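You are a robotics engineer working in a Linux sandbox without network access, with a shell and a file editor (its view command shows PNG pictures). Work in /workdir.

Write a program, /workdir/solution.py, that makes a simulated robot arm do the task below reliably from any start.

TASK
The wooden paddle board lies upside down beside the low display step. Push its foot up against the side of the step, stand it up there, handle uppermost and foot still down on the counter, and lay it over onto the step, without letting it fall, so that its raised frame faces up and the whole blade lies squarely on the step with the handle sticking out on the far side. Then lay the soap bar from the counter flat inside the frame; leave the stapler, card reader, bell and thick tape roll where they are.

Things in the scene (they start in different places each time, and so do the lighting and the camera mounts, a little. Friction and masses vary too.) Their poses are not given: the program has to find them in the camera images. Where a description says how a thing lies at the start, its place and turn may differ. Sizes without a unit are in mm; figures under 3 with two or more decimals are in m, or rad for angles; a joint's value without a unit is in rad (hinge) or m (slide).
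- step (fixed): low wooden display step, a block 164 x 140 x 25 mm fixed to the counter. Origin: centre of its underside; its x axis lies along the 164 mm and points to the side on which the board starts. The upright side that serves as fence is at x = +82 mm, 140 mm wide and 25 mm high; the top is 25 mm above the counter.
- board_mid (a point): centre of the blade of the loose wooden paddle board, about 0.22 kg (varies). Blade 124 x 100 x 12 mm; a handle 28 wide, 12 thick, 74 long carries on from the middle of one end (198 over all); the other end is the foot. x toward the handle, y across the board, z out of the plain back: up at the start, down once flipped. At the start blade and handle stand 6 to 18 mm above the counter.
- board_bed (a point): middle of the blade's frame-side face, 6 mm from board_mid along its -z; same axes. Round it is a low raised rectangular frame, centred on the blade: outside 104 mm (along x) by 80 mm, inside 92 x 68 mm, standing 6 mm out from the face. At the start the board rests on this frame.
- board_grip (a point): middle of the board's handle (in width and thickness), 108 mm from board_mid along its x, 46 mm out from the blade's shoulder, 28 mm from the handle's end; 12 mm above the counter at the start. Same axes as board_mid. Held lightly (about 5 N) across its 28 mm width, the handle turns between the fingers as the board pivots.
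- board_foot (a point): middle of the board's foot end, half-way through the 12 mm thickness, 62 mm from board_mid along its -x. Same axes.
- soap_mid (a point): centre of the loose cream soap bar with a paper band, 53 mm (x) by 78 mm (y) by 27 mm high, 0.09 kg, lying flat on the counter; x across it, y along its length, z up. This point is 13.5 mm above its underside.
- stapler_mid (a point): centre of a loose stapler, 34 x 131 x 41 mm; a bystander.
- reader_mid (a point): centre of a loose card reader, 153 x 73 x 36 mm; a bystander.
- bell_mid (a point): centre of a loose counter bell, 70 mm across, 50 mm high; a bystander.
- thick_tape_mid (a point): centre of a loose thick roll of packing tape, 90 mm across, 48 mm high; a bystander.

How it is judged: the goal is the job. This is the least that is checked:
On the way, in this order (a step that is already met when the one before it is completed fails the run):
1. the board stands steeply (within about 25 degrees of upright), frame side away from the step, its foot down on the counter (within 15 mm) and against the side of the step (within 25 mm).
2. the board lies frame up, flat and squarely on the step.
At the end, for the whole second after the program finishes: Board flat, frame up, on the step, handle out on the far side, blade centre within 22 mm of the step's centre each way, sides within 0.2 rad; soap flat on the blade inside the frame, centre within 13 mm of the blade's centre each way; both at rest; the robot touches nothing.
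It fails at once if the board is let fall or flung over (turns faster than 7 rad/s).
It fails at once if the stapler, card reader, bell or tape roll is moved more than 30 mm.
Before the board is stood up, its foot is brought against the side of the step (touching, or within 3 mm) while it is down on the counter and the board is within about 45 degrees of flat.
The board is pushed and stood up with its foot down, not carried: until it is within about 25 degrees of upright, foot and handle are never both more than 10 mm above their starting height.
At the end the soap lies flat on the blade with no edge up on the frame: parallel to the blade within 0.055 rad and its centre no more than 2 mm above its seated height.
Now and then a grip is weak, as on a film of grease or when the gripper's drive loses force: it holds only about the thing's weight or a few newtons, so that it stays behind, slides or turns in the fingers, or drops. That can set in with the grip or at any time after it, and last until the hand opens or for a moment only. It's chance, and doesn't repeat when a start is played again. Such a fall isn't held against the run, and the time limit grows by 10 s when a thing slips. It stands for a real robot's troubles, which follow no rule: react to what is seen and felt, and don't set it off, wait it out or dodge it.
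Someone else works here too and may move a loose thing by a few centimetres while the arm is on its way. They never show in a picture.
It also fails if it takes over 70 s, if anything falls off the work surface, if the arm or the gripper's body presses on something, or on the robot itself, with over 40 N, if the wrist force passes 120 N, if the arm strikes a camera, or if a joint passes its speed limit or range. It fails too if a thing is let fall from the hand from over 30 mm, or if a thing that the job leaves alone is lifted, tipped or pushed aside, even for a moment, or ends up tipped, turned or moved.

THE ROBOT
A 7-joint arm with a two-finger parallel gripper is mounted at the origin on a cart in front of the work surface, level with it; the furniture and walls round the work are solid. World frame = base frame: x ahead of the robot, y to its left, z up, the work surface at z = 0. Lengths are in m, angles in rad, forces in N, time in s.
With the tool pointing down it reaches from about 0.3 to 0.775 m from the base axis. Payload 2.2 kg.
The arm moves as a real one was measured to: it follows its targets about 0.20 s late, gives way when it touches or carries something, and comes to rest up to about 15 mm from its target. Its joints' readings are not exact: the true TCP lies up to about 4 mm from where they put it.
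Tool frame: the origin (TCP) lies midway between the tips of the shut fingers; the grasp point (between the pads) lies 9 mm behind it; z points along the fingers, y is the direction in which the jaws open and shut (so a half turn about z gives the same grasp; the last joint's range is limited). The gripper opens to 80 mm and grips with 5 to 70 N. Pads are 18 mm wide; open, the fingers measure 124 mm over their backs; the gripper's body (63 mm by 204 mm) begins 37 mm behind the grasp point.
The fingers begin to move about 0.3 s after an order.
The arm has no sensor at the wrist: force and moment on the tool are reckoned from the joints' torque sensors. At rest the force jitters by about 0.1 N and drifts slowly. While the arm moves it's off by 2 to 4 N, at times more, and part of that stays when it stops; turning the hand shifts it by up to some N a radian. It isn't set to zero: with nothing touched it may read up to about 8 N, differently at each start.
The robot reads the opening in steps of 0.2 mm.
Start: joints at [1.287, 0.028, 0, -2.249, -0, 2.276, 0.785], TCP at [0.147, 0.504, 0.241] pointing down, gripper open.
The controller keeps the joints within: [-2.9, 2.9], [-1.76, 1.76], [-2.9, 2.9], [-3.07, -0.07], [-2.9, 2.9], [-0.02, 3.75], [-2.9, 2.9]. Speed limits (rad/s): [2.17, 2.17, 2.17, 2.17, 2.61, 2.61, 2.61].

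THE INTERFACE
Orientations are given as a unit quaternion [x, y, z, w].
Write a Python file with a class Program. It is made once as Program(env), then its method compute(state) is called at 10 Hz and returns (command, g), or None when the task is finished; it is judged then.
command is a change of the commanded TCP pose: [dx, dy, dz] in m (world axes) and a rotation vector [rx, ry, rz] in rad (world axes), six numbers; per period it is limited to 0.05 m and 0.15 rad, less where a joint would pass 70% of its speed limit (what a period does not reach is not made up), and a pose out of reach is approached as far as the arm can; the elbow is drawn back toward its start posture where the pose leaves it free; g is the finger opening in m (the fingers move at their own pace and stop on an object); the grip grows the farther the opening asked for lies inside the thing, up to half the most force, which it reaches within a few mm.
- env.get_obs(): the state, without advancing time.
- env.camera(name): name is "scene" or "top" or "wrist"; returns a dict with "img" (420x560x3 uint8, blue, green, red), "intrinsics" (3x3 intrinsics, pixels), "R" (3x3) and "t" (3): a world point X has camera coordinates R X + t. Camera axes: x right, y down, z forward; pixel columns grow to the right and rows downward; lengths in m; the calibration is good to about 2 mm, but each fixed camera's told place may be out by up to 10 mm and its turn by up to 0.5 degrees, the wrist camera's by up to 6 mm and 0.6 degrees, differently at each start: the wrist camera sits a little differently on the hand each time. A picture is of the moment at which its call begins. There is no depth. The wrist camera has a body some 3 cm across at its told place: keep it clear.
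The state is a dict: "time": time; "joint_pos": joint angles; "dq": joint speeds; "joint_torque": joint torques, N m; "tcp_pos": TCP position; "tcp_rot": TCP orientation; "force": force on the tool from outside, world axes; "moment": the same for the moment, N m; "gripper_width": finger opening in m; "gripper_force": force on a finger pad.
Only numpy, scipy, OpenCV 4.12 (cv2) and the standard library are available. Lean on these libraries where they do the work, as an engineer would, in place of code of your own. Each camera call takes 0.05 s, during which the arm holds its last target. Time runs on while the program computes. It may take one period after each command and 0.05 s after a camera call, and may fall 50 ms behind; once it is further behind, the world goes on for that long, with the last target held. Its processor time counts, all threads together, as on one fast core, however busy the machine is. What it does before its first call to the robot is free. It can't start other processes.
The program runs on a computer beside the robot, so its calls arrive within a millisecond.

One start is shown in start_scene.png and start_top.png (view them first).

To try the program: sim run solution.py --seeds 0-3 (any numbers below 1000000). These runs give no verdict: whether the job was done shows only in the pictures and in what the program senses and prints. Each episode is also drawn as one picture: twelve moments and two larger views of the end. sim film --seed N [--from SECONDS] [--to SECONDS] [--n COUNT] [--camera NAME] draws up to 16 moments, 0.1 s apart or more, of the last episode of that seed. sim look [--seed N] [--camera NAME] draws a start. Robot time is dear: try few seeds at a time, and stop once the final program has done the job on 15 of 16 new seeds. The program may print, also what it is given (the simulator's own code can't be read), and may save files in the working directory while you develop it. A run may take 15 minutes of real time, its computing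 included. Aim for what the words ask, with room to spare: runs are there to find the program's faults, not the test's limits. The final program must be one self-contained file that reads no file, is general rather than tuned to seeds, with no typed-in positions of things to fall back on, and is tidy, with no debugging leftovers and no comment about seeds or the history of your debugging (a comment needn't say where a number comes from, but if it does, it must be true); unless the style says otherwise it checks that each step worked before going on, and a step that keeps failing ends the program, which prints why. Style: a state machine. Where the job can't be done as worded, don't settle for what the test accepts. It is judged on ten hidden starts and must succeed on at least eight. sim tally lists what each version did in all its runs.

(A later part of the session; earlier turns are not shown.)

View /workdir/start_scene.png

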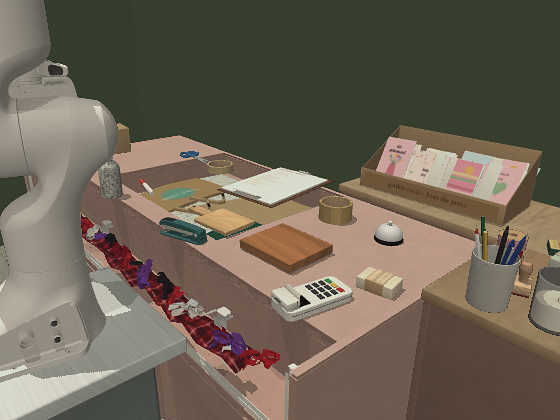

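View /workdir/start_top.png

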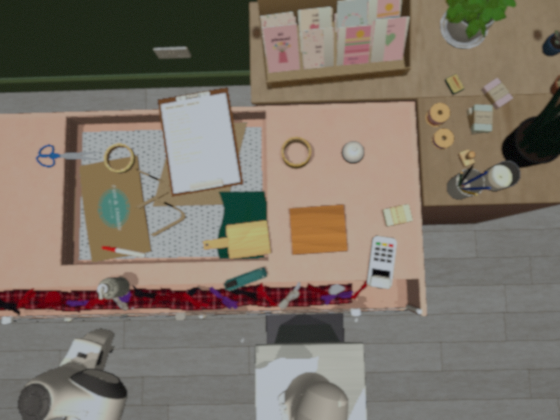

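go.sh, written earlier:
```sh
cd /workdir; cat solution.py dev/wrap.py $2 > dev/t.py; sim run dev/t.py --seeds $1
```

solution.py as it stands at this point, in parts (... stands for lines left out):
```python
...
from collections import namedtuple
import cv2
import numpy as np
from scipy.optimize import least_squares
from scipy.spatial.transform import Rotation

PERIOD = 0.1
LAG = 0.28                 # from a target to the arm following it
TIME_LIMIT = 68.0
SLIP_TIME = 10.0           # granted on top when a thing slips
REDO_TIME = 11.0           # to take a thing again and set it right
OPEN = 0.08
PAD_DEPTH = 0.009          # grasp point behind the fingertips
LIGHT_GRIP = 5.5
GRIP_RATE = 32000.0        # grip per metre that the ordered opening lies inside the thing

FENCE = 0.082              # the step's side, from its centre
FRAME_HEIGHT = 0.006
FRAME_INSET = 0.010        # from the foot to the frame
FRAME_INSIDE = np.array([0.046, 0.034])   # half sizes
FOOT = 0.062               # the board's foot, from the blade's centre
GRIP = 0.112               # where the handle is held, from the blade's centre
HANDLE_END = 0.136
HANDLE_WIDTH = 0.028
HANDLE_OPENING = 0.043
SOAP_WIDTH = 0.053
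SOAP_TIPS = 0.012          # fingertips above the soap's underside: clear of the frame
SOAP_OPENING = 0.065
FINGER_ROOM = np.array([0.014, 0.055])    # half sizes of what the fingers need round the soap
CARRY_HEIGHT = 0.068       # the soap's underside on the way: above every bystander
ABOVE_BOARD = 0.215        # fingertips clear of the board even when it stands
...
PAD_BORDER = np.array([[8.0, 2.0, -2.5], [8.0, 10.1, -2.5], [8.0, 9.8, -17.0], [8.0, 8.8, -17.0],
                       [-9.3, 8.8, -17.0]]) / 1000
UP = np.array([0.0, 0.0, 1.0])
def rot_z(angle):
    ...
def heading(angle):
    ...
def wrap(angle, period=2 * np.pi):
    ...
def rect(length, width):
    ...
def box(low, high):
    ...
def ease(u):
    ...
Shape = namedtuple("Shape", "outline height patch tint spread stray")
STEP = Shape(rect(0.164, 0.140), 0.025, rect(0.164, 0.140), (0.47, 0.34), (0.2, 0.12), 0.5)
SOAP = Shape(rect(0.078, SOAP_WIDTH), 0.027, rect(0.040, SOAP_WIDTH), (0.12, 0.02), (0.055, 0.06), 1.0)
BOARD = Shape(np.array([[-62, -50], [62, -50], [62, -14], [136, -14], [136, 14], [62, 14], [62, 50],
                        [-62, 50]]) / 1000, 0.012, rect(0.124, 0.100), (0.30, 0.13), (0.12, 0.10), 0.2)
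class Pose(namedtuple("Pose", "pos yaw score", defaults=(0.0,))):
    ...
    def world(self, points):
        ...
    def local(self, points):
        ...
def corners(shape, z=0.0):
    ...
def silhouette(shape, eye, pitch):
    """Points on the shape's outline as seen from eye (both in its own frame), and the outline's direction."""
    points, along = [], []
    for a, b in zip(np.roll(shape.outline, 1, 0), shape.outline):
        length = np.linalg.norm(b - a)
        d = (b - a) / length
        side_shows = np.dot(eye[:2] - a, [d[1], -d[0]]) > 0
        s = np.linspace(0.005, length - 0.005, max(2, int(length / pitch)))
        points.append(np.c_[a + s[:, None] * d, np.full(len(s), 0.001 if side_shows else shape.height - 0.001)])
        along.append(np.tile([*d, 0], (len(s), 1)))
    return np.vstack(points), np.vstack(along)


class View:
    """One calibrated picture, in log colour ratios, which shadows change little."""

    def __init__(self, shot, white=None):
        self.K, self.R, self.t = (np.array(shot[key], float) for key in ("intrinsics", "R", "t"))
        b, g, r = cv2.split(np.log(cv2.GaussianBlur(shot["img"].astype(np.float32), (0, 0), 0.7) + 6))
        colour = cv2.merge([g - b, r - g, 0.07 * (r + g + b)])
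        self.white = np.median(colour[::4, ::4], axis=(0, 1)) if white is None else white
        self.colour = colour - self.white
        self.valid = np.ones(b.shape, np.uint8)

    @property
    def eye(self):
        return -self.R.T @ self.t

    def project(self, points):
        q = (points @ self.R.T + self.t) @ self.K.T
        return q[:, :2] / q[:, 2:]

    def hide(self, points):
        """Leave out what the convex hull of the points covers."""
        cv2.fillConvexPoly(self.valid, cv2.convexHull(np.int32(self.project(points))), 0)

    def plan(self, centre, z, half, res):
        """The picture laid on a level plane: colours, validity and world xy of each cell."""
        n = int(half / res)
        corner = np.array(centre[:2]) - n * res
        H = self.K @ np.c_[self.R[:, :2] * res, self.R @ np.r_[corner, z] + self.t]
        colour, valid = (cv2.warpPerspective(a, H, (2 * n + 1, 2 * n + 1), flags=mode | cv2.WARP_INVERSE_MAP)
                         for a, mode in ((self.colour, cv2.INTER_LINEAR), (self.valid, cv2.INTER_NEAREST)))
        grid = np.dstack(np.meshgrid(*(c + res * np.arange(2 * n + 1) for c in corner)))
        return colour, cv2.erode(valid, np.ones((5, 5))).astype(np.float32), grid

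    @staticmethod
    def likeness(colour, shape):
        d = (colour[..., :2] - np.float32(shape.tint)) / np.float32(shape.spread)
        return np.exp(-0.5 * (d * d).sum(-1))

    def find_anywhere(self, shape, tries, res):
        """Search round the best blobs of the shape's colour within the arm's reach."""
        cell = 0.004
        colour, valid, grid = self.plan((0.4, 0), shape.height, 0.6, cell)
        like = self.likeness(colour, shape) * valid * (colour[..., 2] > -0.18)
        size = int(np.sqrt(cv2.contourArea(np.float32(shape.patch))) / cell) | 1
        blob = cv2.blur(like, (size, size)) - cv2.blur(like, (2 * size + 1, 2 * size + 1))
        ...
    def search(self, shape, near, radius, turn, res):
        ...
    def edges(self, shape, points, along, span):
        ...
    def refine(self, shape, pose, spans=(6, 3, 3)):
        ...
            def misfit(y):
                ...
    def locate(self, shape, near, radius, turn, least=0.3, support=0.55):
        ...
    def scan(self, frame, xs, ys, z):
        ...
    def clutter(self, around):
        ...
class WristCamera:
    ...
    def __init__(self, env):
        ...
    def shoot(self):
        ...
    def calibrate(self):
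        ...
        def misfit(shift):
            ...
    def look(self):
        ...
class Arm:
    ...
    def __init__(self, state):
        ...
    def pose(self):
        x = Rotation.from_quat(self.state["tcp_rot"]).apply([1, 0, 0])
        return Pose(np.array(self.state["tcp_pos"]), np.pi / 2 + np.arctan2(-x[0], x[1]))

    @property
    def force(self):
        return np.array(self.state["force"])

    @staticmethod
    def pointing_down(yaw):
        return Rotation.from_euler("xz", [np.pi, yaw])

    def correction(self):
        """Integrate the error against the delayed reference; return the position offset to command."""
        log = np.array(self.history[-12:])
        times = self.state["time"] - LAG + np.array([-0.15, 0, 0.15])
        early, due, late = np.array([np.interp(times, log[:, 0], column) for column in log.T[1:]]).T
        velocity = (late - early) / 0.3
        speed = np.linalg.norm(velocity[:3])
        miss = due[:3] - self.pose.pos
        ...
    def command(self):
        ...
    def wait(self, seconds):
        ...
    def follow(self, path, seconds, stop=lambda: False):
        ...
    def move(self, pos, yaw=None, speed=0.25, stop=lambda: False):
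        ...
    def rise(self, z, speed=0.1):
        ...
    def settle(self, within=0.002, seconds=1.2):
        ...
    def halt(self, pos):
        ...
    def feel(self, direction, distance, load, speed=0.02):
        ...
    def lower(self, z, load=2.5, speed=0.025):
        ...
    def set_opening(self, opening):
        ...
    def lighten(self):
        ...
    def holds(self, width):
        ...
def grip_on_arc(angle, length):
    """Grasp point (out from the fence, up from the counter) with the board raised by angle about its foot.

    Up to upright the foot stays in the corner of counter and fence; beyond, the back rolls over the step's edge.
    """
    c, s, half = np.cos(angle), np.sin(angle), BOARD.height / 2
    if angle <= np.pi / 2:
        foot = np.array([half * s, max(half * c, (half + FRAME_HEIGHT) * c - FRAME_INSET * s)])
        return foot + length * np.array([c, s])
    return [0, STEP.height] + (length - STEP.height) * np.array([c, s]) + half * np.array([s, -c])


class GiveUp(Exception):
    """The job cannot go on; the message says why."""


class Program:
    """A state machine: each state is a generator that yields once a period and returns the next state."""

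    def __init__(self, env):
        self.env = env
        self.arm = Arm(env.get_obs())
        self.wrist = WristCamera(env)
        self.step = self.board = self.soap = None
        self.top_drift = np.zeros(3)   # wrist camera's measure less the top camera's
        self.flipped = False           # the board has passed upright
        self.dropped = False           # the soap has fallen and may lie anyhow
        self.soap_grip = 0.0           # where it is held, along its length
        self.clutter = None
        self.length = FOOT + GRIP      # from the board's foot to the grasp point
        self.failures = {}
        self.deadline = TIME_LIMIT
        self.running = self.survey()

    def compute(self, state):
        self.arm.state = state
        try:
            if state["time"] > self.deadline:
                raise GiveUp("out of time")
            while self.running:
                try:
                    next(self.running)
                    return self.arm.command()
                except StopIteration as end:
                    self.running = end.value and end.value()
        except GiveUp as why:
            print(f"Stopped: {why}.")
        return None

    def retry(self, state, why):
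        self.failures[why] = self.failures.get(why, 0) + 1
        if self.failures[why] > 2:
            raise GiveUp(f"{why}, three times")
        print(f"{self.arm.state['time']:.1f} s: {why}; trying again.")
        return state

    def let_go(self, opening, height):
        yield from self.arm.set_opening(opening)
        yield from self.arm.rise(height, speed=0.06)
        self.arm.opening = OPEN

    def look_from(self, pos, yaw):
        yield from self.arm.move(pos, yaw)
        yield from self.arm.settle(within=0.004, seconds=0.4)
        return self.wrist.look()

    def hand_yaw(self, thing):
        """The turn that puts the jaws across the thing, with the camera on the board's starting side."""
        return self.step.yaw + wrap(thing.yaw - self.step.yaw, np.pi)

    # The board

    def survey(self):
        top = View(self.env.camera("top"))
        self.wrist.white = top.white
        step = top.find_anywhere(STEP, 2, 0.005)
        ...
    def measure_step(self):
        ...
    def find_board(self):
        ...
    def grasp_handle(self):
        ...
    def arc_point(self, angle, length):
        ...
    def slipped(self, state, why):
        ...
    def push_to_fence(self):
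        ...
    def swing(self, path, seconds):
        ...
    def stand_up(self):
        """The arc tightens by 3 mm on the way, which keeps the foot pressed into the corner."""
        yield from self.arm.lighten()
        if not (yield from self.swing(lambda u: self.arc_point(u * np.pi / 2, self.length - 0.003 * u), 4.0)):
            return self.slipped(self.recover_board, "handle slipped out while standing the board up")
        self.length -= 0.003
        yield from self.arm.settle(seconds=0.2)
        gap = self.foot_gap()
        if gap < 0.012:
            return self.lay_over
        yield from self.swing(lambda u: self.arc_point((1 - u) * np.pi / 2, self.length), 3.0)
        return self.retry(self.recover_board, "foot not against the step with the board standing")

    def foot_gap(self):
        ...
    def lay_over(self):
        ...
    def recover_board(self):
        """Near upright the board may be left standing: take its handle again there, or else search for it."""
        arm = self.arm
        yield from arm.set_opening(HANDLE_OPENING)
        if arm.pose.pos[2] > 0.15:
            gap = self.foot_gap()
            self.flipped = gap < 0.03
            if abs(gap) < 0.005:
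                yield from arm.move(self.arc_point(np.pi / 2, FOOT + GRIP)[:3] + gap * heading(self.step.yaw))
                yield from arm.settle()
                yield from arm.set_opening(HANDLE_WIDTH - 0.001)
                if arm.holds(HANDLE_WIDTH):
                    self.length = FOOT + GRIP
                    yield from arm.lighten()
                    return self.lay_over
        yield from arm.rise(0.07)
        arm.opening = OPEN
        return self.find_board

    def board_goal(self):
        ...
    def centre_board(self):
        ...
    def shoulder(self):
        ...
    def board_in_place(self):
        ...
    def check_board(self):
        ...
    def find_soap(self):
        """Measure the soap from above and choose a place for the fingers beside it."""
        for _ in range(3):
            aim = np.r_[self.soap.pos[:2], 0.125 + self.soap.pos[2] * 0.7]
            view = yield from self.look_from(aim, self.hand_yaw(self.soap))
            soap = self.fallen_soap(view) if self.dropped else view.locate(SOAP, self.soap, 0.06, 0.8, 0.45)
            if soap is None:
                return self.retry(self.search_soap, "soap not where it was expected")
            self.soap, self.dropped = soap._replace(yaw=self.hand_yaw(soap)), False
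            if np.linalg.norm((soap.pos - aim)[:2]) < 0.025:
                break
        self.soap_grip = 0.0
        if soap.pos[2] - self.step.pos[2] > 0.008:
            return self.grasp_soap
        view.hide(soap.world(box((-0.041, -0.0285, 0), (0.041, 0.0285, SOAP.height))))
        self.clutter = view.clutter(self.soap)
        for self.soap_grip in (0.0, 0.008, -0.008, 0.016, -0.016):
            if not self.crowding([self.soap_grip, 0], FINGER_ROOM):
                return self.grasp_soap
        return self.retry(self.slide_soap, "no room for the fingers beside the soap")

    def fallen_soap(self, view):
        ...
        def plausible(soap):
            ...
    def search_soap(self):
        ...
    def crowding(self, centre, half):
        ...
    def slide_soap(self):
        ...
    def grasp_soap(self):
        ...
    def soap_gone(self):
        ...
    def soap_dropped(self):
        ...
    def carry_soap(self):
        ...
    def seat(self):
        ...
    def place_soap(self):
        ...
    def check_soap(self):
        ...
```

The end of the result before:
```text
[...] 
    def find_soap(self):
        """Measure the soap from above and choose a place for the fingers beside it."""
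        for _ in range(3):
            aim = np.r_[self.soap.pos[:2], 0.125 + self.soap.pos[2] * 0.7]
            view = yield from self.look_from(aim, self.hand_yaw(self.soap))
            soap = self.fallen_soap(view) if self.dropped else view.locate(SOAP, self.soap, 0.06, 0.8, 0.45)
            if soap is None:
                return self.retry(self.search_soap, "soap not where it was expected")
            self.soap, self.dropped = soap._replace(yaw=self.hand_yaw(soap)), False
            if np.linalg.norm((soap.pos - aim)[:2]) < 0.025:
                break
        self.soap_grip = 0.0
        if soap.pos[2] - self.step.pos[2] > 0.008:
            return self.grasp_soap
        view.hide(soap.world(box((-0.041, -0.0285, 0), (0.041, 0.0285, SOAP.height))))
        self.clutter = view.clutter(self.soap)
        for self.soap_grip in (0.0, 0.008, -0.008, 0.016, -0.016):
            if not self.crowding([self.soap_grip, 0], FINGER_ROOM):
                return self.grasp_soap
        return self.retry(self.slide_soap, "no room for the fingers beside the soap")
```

```bash
cd /workdir && python3 - <<'E'
exec(open('/workdir/dev/ed.py').read())
between("    def hand_yaw(self, thing):","    # The board",'''    @staticmethod
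    def hand_yaw(thing):
        """Of the two turns that put the jaws across the thing, the one that keeps the last joint well in range."""
        easy = np.arctan2(thing.pos[1], thing.pos[0]) + 1.65
        return easy + wrap(thing.yaw - easy, np.pi)

''')
rep("        gap = self.foot_gap()\n        if gap < 0.012:","        if self.foot_gap() < 0.012:")
rep("        for self.soap_grip in (0.0, 0.008, -0.008, 0.016, -0.016):\n            if not self.crowding([self.soap_grip, 0], FINGER_ROOM):\n","        for place in (0.0, 0.008, -0.008, 0.016, -0.016):\n            if not self.crowding([place, 0], FINGER_ROOM):\n                self.soap_grip = place\n")
rep("TIME_LIMIT = 68.0\n","TIME_LIMIT = 68.0          # a little short of the time allowed\n")
save()
E
bash dev/go.sh 76,44,24,34 | grep -v -E " (step|board) \["
```

```text
seed 76: ran (44.84 s, 1.09 s of it while the program computed)
  peaks (forces smoothed over 0.04 s; joint_speed as a share of its limit): {'wrist_N': 7.63, 'joint_speed': 0.41}; upsets: ['soap was moved 20 mm at 27.0 s']
  printed:
       15.7 foot gap -0 length 174.3 fence 2.3
       21.1 shoulder -0.04799999999999997
      28.2 soap [ 471.2464 -264.114  -1.5479] 1.133 sc 0.67 sup 1.00 d=[14.221 13.1364 -2.649 ] 0.033
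      43.4 soap [541.1646 113.138  34.7655] 1.653 sc 0.87 sup 1.00 d=[ 2.0519 0.2449 -3.3146] -0.001
    Done: the soap lies 5 mm clear of the frame.
    measure_step@0.0 grasp_handle@3.4 push_to_fence@8.5 stand_up@10.7 lay_over@15.7 centre_board@19.8 check_board@24.5 find_soap@25.9 grasp_soap@28.2 carry_soap@32.2 place_soap@37.2 check_soap@42.1 end@43.4
seed 44: ran (42.58 s, 1.13 s of it while the program computed)
  peaks (forces smoothed over 0.04 s; joint_speed as a share of its limit): {'wrist_N': 9.24, 'joint_speed': 0.43}
  printed:
       15.9 foot gap -0 length 175.3 fence 3.1
       21.0 shoulder -0.050999999999999976
      27.6 soap [ 531.8367 -233.7175  -1.3182] -1.199 sc 0.59 sup 1.00 d=[-2.8698 -0.3719 -2.53 ] 0.057
      41.1 soap [463.1896 55.8501 35.2636] 1.748 sc 0.71 sup 1.00 d=[ 1.4657 2.3849 -2.2479] -0.001
    Done: the soap lies 5 mm clear of the frame.
    measure_step@0.0 grasp_handle@3.4 push_to_fence@8.6 stand_up@10.9 lay_over@15.9 centre_board@20.0 check_board@24.1 find_soap@25.6 grasp_soap@27.6 carry_soap@31.2 place_soap@35.6 check_soap@39.8 end@41.1
seed 24: ran (43.88 s, 1.27 s of it while the program computed)
  peaks (forces smoothed over 0.04 s; joint_speed as a share of its limit): {'wrist_N': 8.31, 'joint_speed': 0.37}; upsets: ['soap was moved 35 mm at 19.0 s']
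  printed:
       16.7 foot gap -0 length 174.7 fence 2.6
       21.7 shoulder -0.05299999999999998
      28.0 soap [ 487.4402 -297.3814  -1.5427] -1.625 sc 0.67 sup 1.00 d=[-35.691 -14.3307 -0.7418] -0.054
      29.3 soap [ 487.7867 -297.4179  -1.7064] 1.515 sc 0.66 sup 1.00 d=[ 0.3465 -0.0365 -0.1637] -0.002
      42.4 soap [551.8144 -10.7609 34.3114] 1.573 sc 0.79 sup 1.00 d=[ 0.7792 0.5159 -2.8573] 0.003
    Done: the soap lies 6 mm clear of the frame.
    measure_step@0.0 grasp_handle@3.8 push_to_fence@9.1 stand_up@11.7 lay_over@16.7 centre_board@20.7 check_board@24.7 find_soap@26.2 grasp_soap@29.3 carry_soap@33.1 place_soap@37.5 check_soap@41.1 end@42.4
seed 34: ran (43.03 s, 1.08 s of it while the program computed)
  peaks (forces smoothed over 0.04 s; joint_speed as a share of its limit): {'wrist_N': 8.06, 'joint_speed': 0.6}
  printed:
       16.3 foot gap -0 length 174.8 fence 2.8
       21.4 shoulder -0.05199999999999998
      28.1 soap [ 495.6423 -236.4999  -1.214 ] -0.882 sc 0.58 sup 1.00 d=[-1.4787 0.9176 -1.3035] 0.060
      41.6 soap [465.7919 36.1801 34.7714] 1.630 sc 0.76 sup 1.00 d=[ 2.4105 2.3836 -3.0209] 0.003
    Done: the soap lies 5 mm clear of the frame.
    measure_step@0.0 grasp_handle@3.5 push_to_fence@8.7 stand_up@11.3 lay_over@16.3 centre_board@20.4 check_board@24.8 find_soap@26.3 grasp_soap@28.1 carry_soap@31.8 place_soap@36.1 check_soap@40.3 end@41.6
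seed 24 drawn, picture: /workdir/pics/film_29_24.png
seed 34 drawn, picture: /workdir/pics/film_29_34.png
seed 44 drawn, picture: /workdir/pics/film_29_44.png
seed 76 drawn, picture: /workdir/pics/film_29_76.png
4 run
```

```bash
cd /workdir && sim run solution.py --seeds 1000-1007
```

```text
seed 1000: ran (42.93 s, 1.02 s of it while the program computed)
  peaks (forces smoothed over 0.04 s; joint_speed as a share of its limit): {'wrist_N': 8.53, 'joint_speed': 0.35}; upsets: ['soap was moved 30 mm at 16.7 s']
  printed:
    Done: the soap lies 6 mm clear of the frame.
seed 1001: ran (43.91 s, 1.21 s of it while the program computed)
  peaks (forces smoothed over 0.04 s; joint_speed as a share of its limit): {'wrist_N': 7.1, 'joint_speed': 0.53}; upsets: ['soap was moved 31 mm at 19.3 s']
  printed:
    Done: the soap lies 6 mm clear of the frame.
seed 1002: ran (42.21 s, 0.96 s of it while the program computed)
  peaks (forces smoothed over 0.04 s; joint_speed as a share of its limit): {'wrist_N': 7.05, 'joint_speed': 0.36}
  printed:
    Done: the soap lies 5 mm clear of the frame.
seed 1003: ran (44.32 s, 0.72 s of it while the program computed)
  peaks (forces smoothed over 0.04 s; joint_speed as a share of its limit): {'wrist_N': 9.01, 'joint_speed': 0.41}; upsets: ['soap was moved 34 mm at 18.7 s']
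  printed:
    Done: the soap lies 6 mm clear of the frame.
seed 1004: ran (43.57 s, 0.67 s of it while the program computed)
  peaks (forces smoothed over 0.04 s; joint_speed as a share of its limit): {'wrist_N': 10.06, 'joint_speed': 0.37}; upsets: ['soap was moved 32 mm at 18.4 s']
  printed:
    Done: the soap lies 6 mm clear of the frame.
seed 1005: ran (43.59 s, 0.94 s of it while the program computed)
  peaks (forces smoothed over 0.04 s; joint_speed as a share of its limit): {'wrist_N': 8.78, 'joint_speed': 0.36}
  printed:
    Done: the soap lies 6 mm clear of the frame.
seed 1006: ran (51.49 s, 1.04 s of it while the program computed)
  peaks (forces smoothed over 0.04 s; joint_speed as a share of its limit): {'wrist_N': 8.54, 'joint_speed': 0.54}; upsets: ['soap was moved 27 mm at 19.5 s']
  printed:
    33.8 s: soap slipped out; trying again.
    Done: the soap lies 5 mm clear of the frame.
seed 1007: ran (44.53 s, 0.78 s of it while the program computed)
  peaks (forces smoothed over 0.04 s; joint_speed as a share of its limit): {'wrist_N': 11.97, 'joint_speed': 0.42}; upsets: ['soap was moved 19 mm at 21.0 s']
  printed:
    Done: the soap lies 4 mm clear of the frame.
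seed 1000 drawn, picture: /workdir/pics/film_37_1000.png
seed 1001 drawn, picture: /workdir/pics/film_37_1001.png
seed 1002 drawn, picture: /workdir/pics/film_37_1002.png
seed 1003 drawn, picture: /workdir/pics/film_37_1003.png
seed 1004 drawn, picture: /workdir/pics/film_37_1004.png
seed 1005 drawn, picture: /workdir/pics/film_37_1005.png
seed 1006 drawn, picture: /workdir/pics/film_37_1006.png
seed 1007 drawn, picture: /workdir/pics/film_37_1007.png
8 run
```

```bash
cd /workdir && sim run solution.py --seeds 1008-1015 | grep -v drawn; python3 -c "
import cv2,glob,numpy as np
im=[]
for s in range(1000,1016):
    a=cv2.imread(glob.glob(f'pics/film_*_{s}.png')[0]); im.append(cv2.resize(np.hstack([a[675:,:600],a[675:,600:],cv2.resize(a[:225,:300],(600,450))]),None,fx=.55,fy=.55,interpolation=cv2.INTER_AREA))
cv2.imwrite('dev/a.png',np.vstack([np.hstack(im[i*2:i*2+2]) for i in range(8)]))"; sim tally | tail -25
```

View /workdir/dev/a.png

```text
seed 1008: ran (43.0 s, 0.65 s of it while the program computed)
  peaks (forces smoothed over 0.04 s; joint_speed as a share of its limit): {'wrist_N': 8.56, 'joint_speed': 0.42}; upsets: ['soap was moved 19 mm at 18.1 s']
  printed:
    Done: the soap lies 6 mm clear of the frame.
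seed 1009: ran (44.43 s, 1.13 s of it while the program computed)
  peaks (forces smoothed over 0.04 s; joint_speed as a share of its limit): {'wrist_N': 9.0, 'joint_speed': 0.36}; upsets: ['soap was moved 32 mm at 19.5 s']
  printed:
    Done: the soap lies 6 mm clear of the frame.
seed 1010: ran (51.21 s, 2.31 s of it while the program computed)
  peaks (forces smoothed over 0.04 s; joint_speed as a share of its limit): {'wrist_N': 8.65, 'joint_speed': 0.59}
  printed:
    32.9 s: soap slipped out; trying again.
    Done: the soap lies 6 mm clear of the frame.
seed 1011: ran (46.24 s, 1.34 s of it while the program computed)
  peaks (forces smoothed over 0.04 s; joint_speed as a share of its limit): {'wrist_N': 11.16, 'joint_speed': 0.42}; upsets: ['soap was moved 32 mm at 28.0 s']
  printed:
    Done: the soap lies 4 mm clear of the frame.
seed 1012: ran (42.38 s, 0.72 s of it while the program computed)
  peaks (forces smoothed over 0.04 s; joint_speed as a share of its limit): {'wrist_N': 6.93, 'joint_speed': 0.41}
  printed:
    Done: the soap lies 6 mm clear of the frame.
seed 1013: ran (43.13 s, 0.62 s of it while the program computed)
  peaks (forces smoothed over 0.04 s; joint_speed as a share of its limit): {'wrist_N': 7.12, 'joint_speed': 0.38}; upsets: ['soap was moved 30 mm at 18.4 s']
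  printed:
    Done: the soap lies 5 mm clear of the frame.
seed 1014: ran (43.08 s, 0.53 s of it while the program computed)
  peaks (forces smoothed over 0.04 s; joint_speed as a share of its limit): {'wrist_N': 6.82, 'joint_speed': 0.45}
  printed:
    Done: the soap lies 5 mm clear of the frame.
seed 1015: ran (44.44 s, 0.94 s of it while the program computed)
  peaks (forces smoothed over 0.04 s; joint_speed as a share of its limit): {'wrist_N': 8.81, 'joint_speed': 0.36}; upsets: ['soap was moved 29 mm at 20.3 s']
  printed:
    Done: the soap lies 5 mm clear of the frame.
8 run
versions 1-3: 7 runs
version 4, dev/t.py: 1 runs, on seeds 0; peak wrist force 10 N, highest fall 0 mm, largest shift of a thing to be left alone 0 mm
version 5, dev/t.py: 3 runs, on seeds 0-2; peak wrist force 10 N, highest fall 0 mm, largest shift of a thing to be left alone 0 mm
version 6, dev/t.py: 4 runs, on seeds 9,25,27,35; peak wrist force 14 N, highest fall 0 mm, largest shift of a thing to be left alone 0 mm
version 7, dev/t.py: 1 runs, on seeds 3; peak wrist force 12 N, highest fall 1 mm, largest shift of a thing to be left alone 0 mm
version 8, dev/t.py: 1 runs, on seeds 4; peak wrist force 10 N, highest fall 48 mm, largest shift of a thing to be left alone 0 mm
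version 9, dev/t.py: 1 runs, on seeds 3; peak wrist force 9 N, highest fall 4 mm, largest shift of a thing to be left alone 0 mm
version 10, dev/t.py: 2 runs, on seeds 5-6; peak wrist force 9 N, highest fall 16 mm, largest shift of a thing to be left alone 0 mm
version 11, dev/t.py: 2 runs, on seeds 7,10; peak wrist force 43 N, highest fall 20 mm, largest shift of a thing to be left alone 0 mm
version 12, dev/t.py: 1 runs, on seeds 18; peak wrist force 12 N, highest fall 13 mm, largest shift of a thing to be left alone 0 mm
version 13, dev/t.py: 2 runs, on seeds 7,10; peak wrist force 12 N, highest fall 35 mm, largest shift of a thing to be left alone 0 mm
version 14, dev/t.py: 4 runs, on seeds 24,34,44,76; peak wrist force 9 N, highest fall 0 mm, largest shift of a thing to be left alone 0 mm
version 15, solution.py as it stands: 16 runs, on seeds 1000-1015; peak wrist force 12 N, highest fall 1 mm, largest shift of a thing to be left alone 6 mm
```

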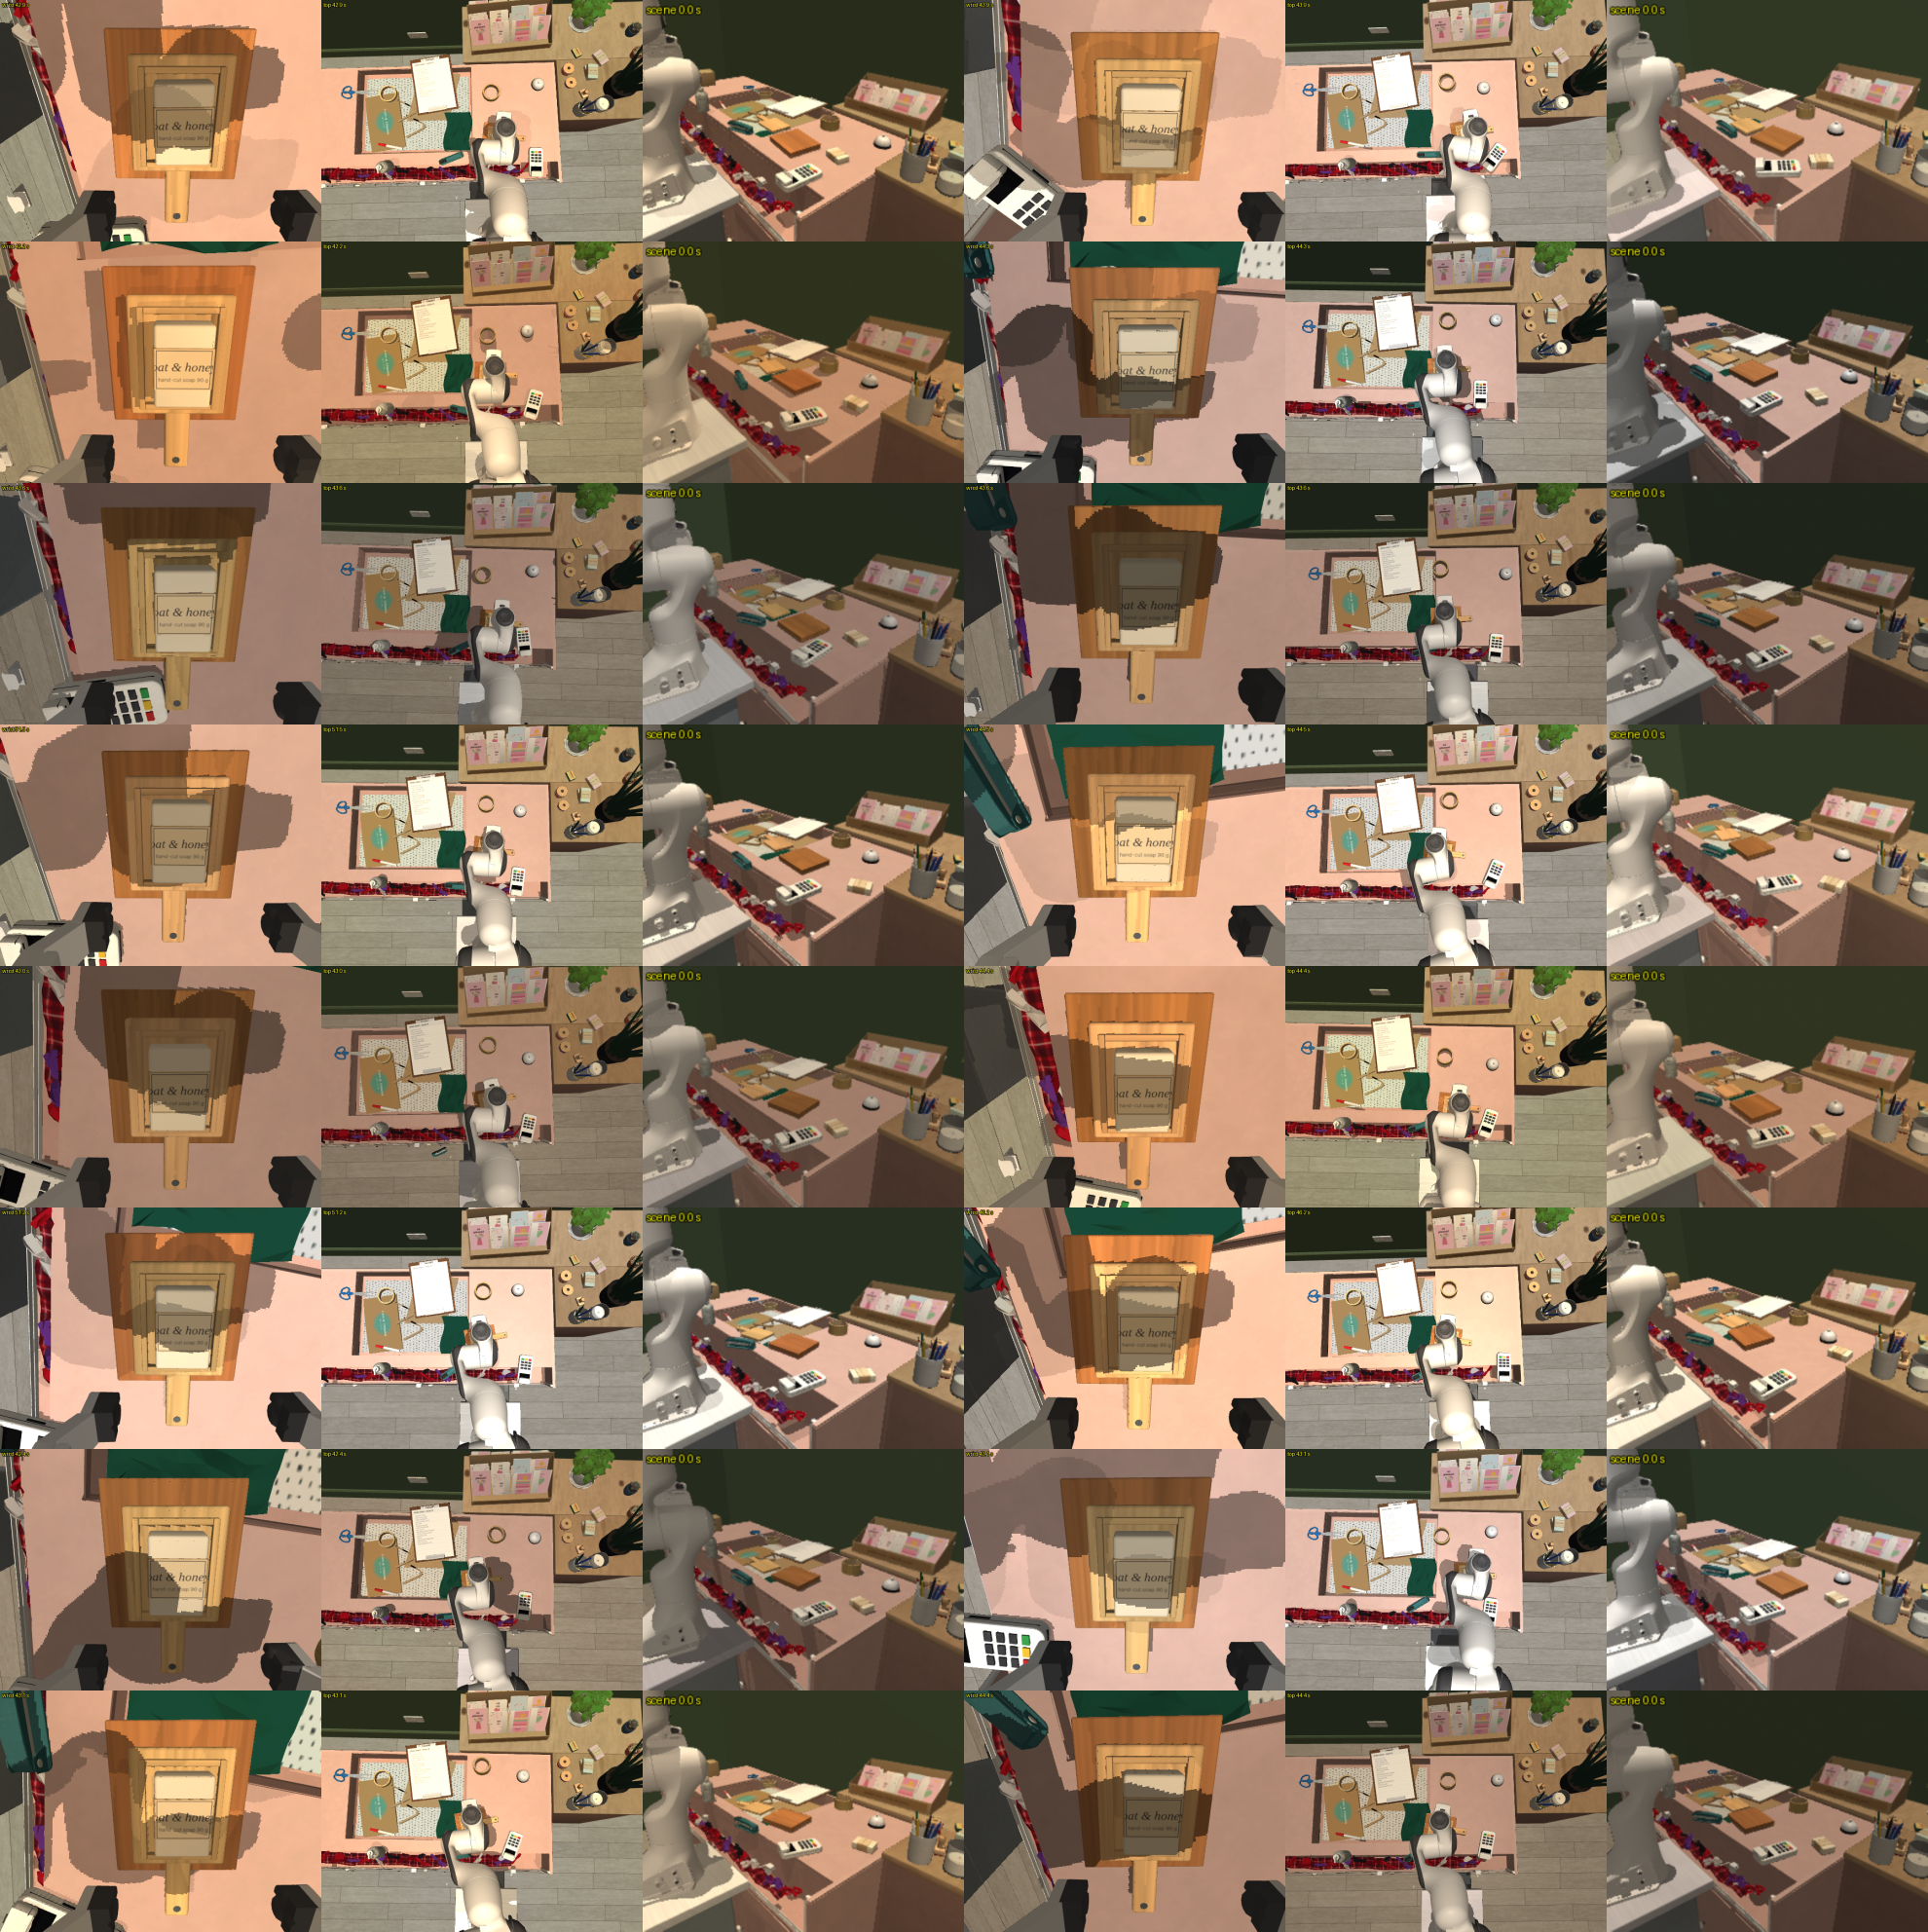

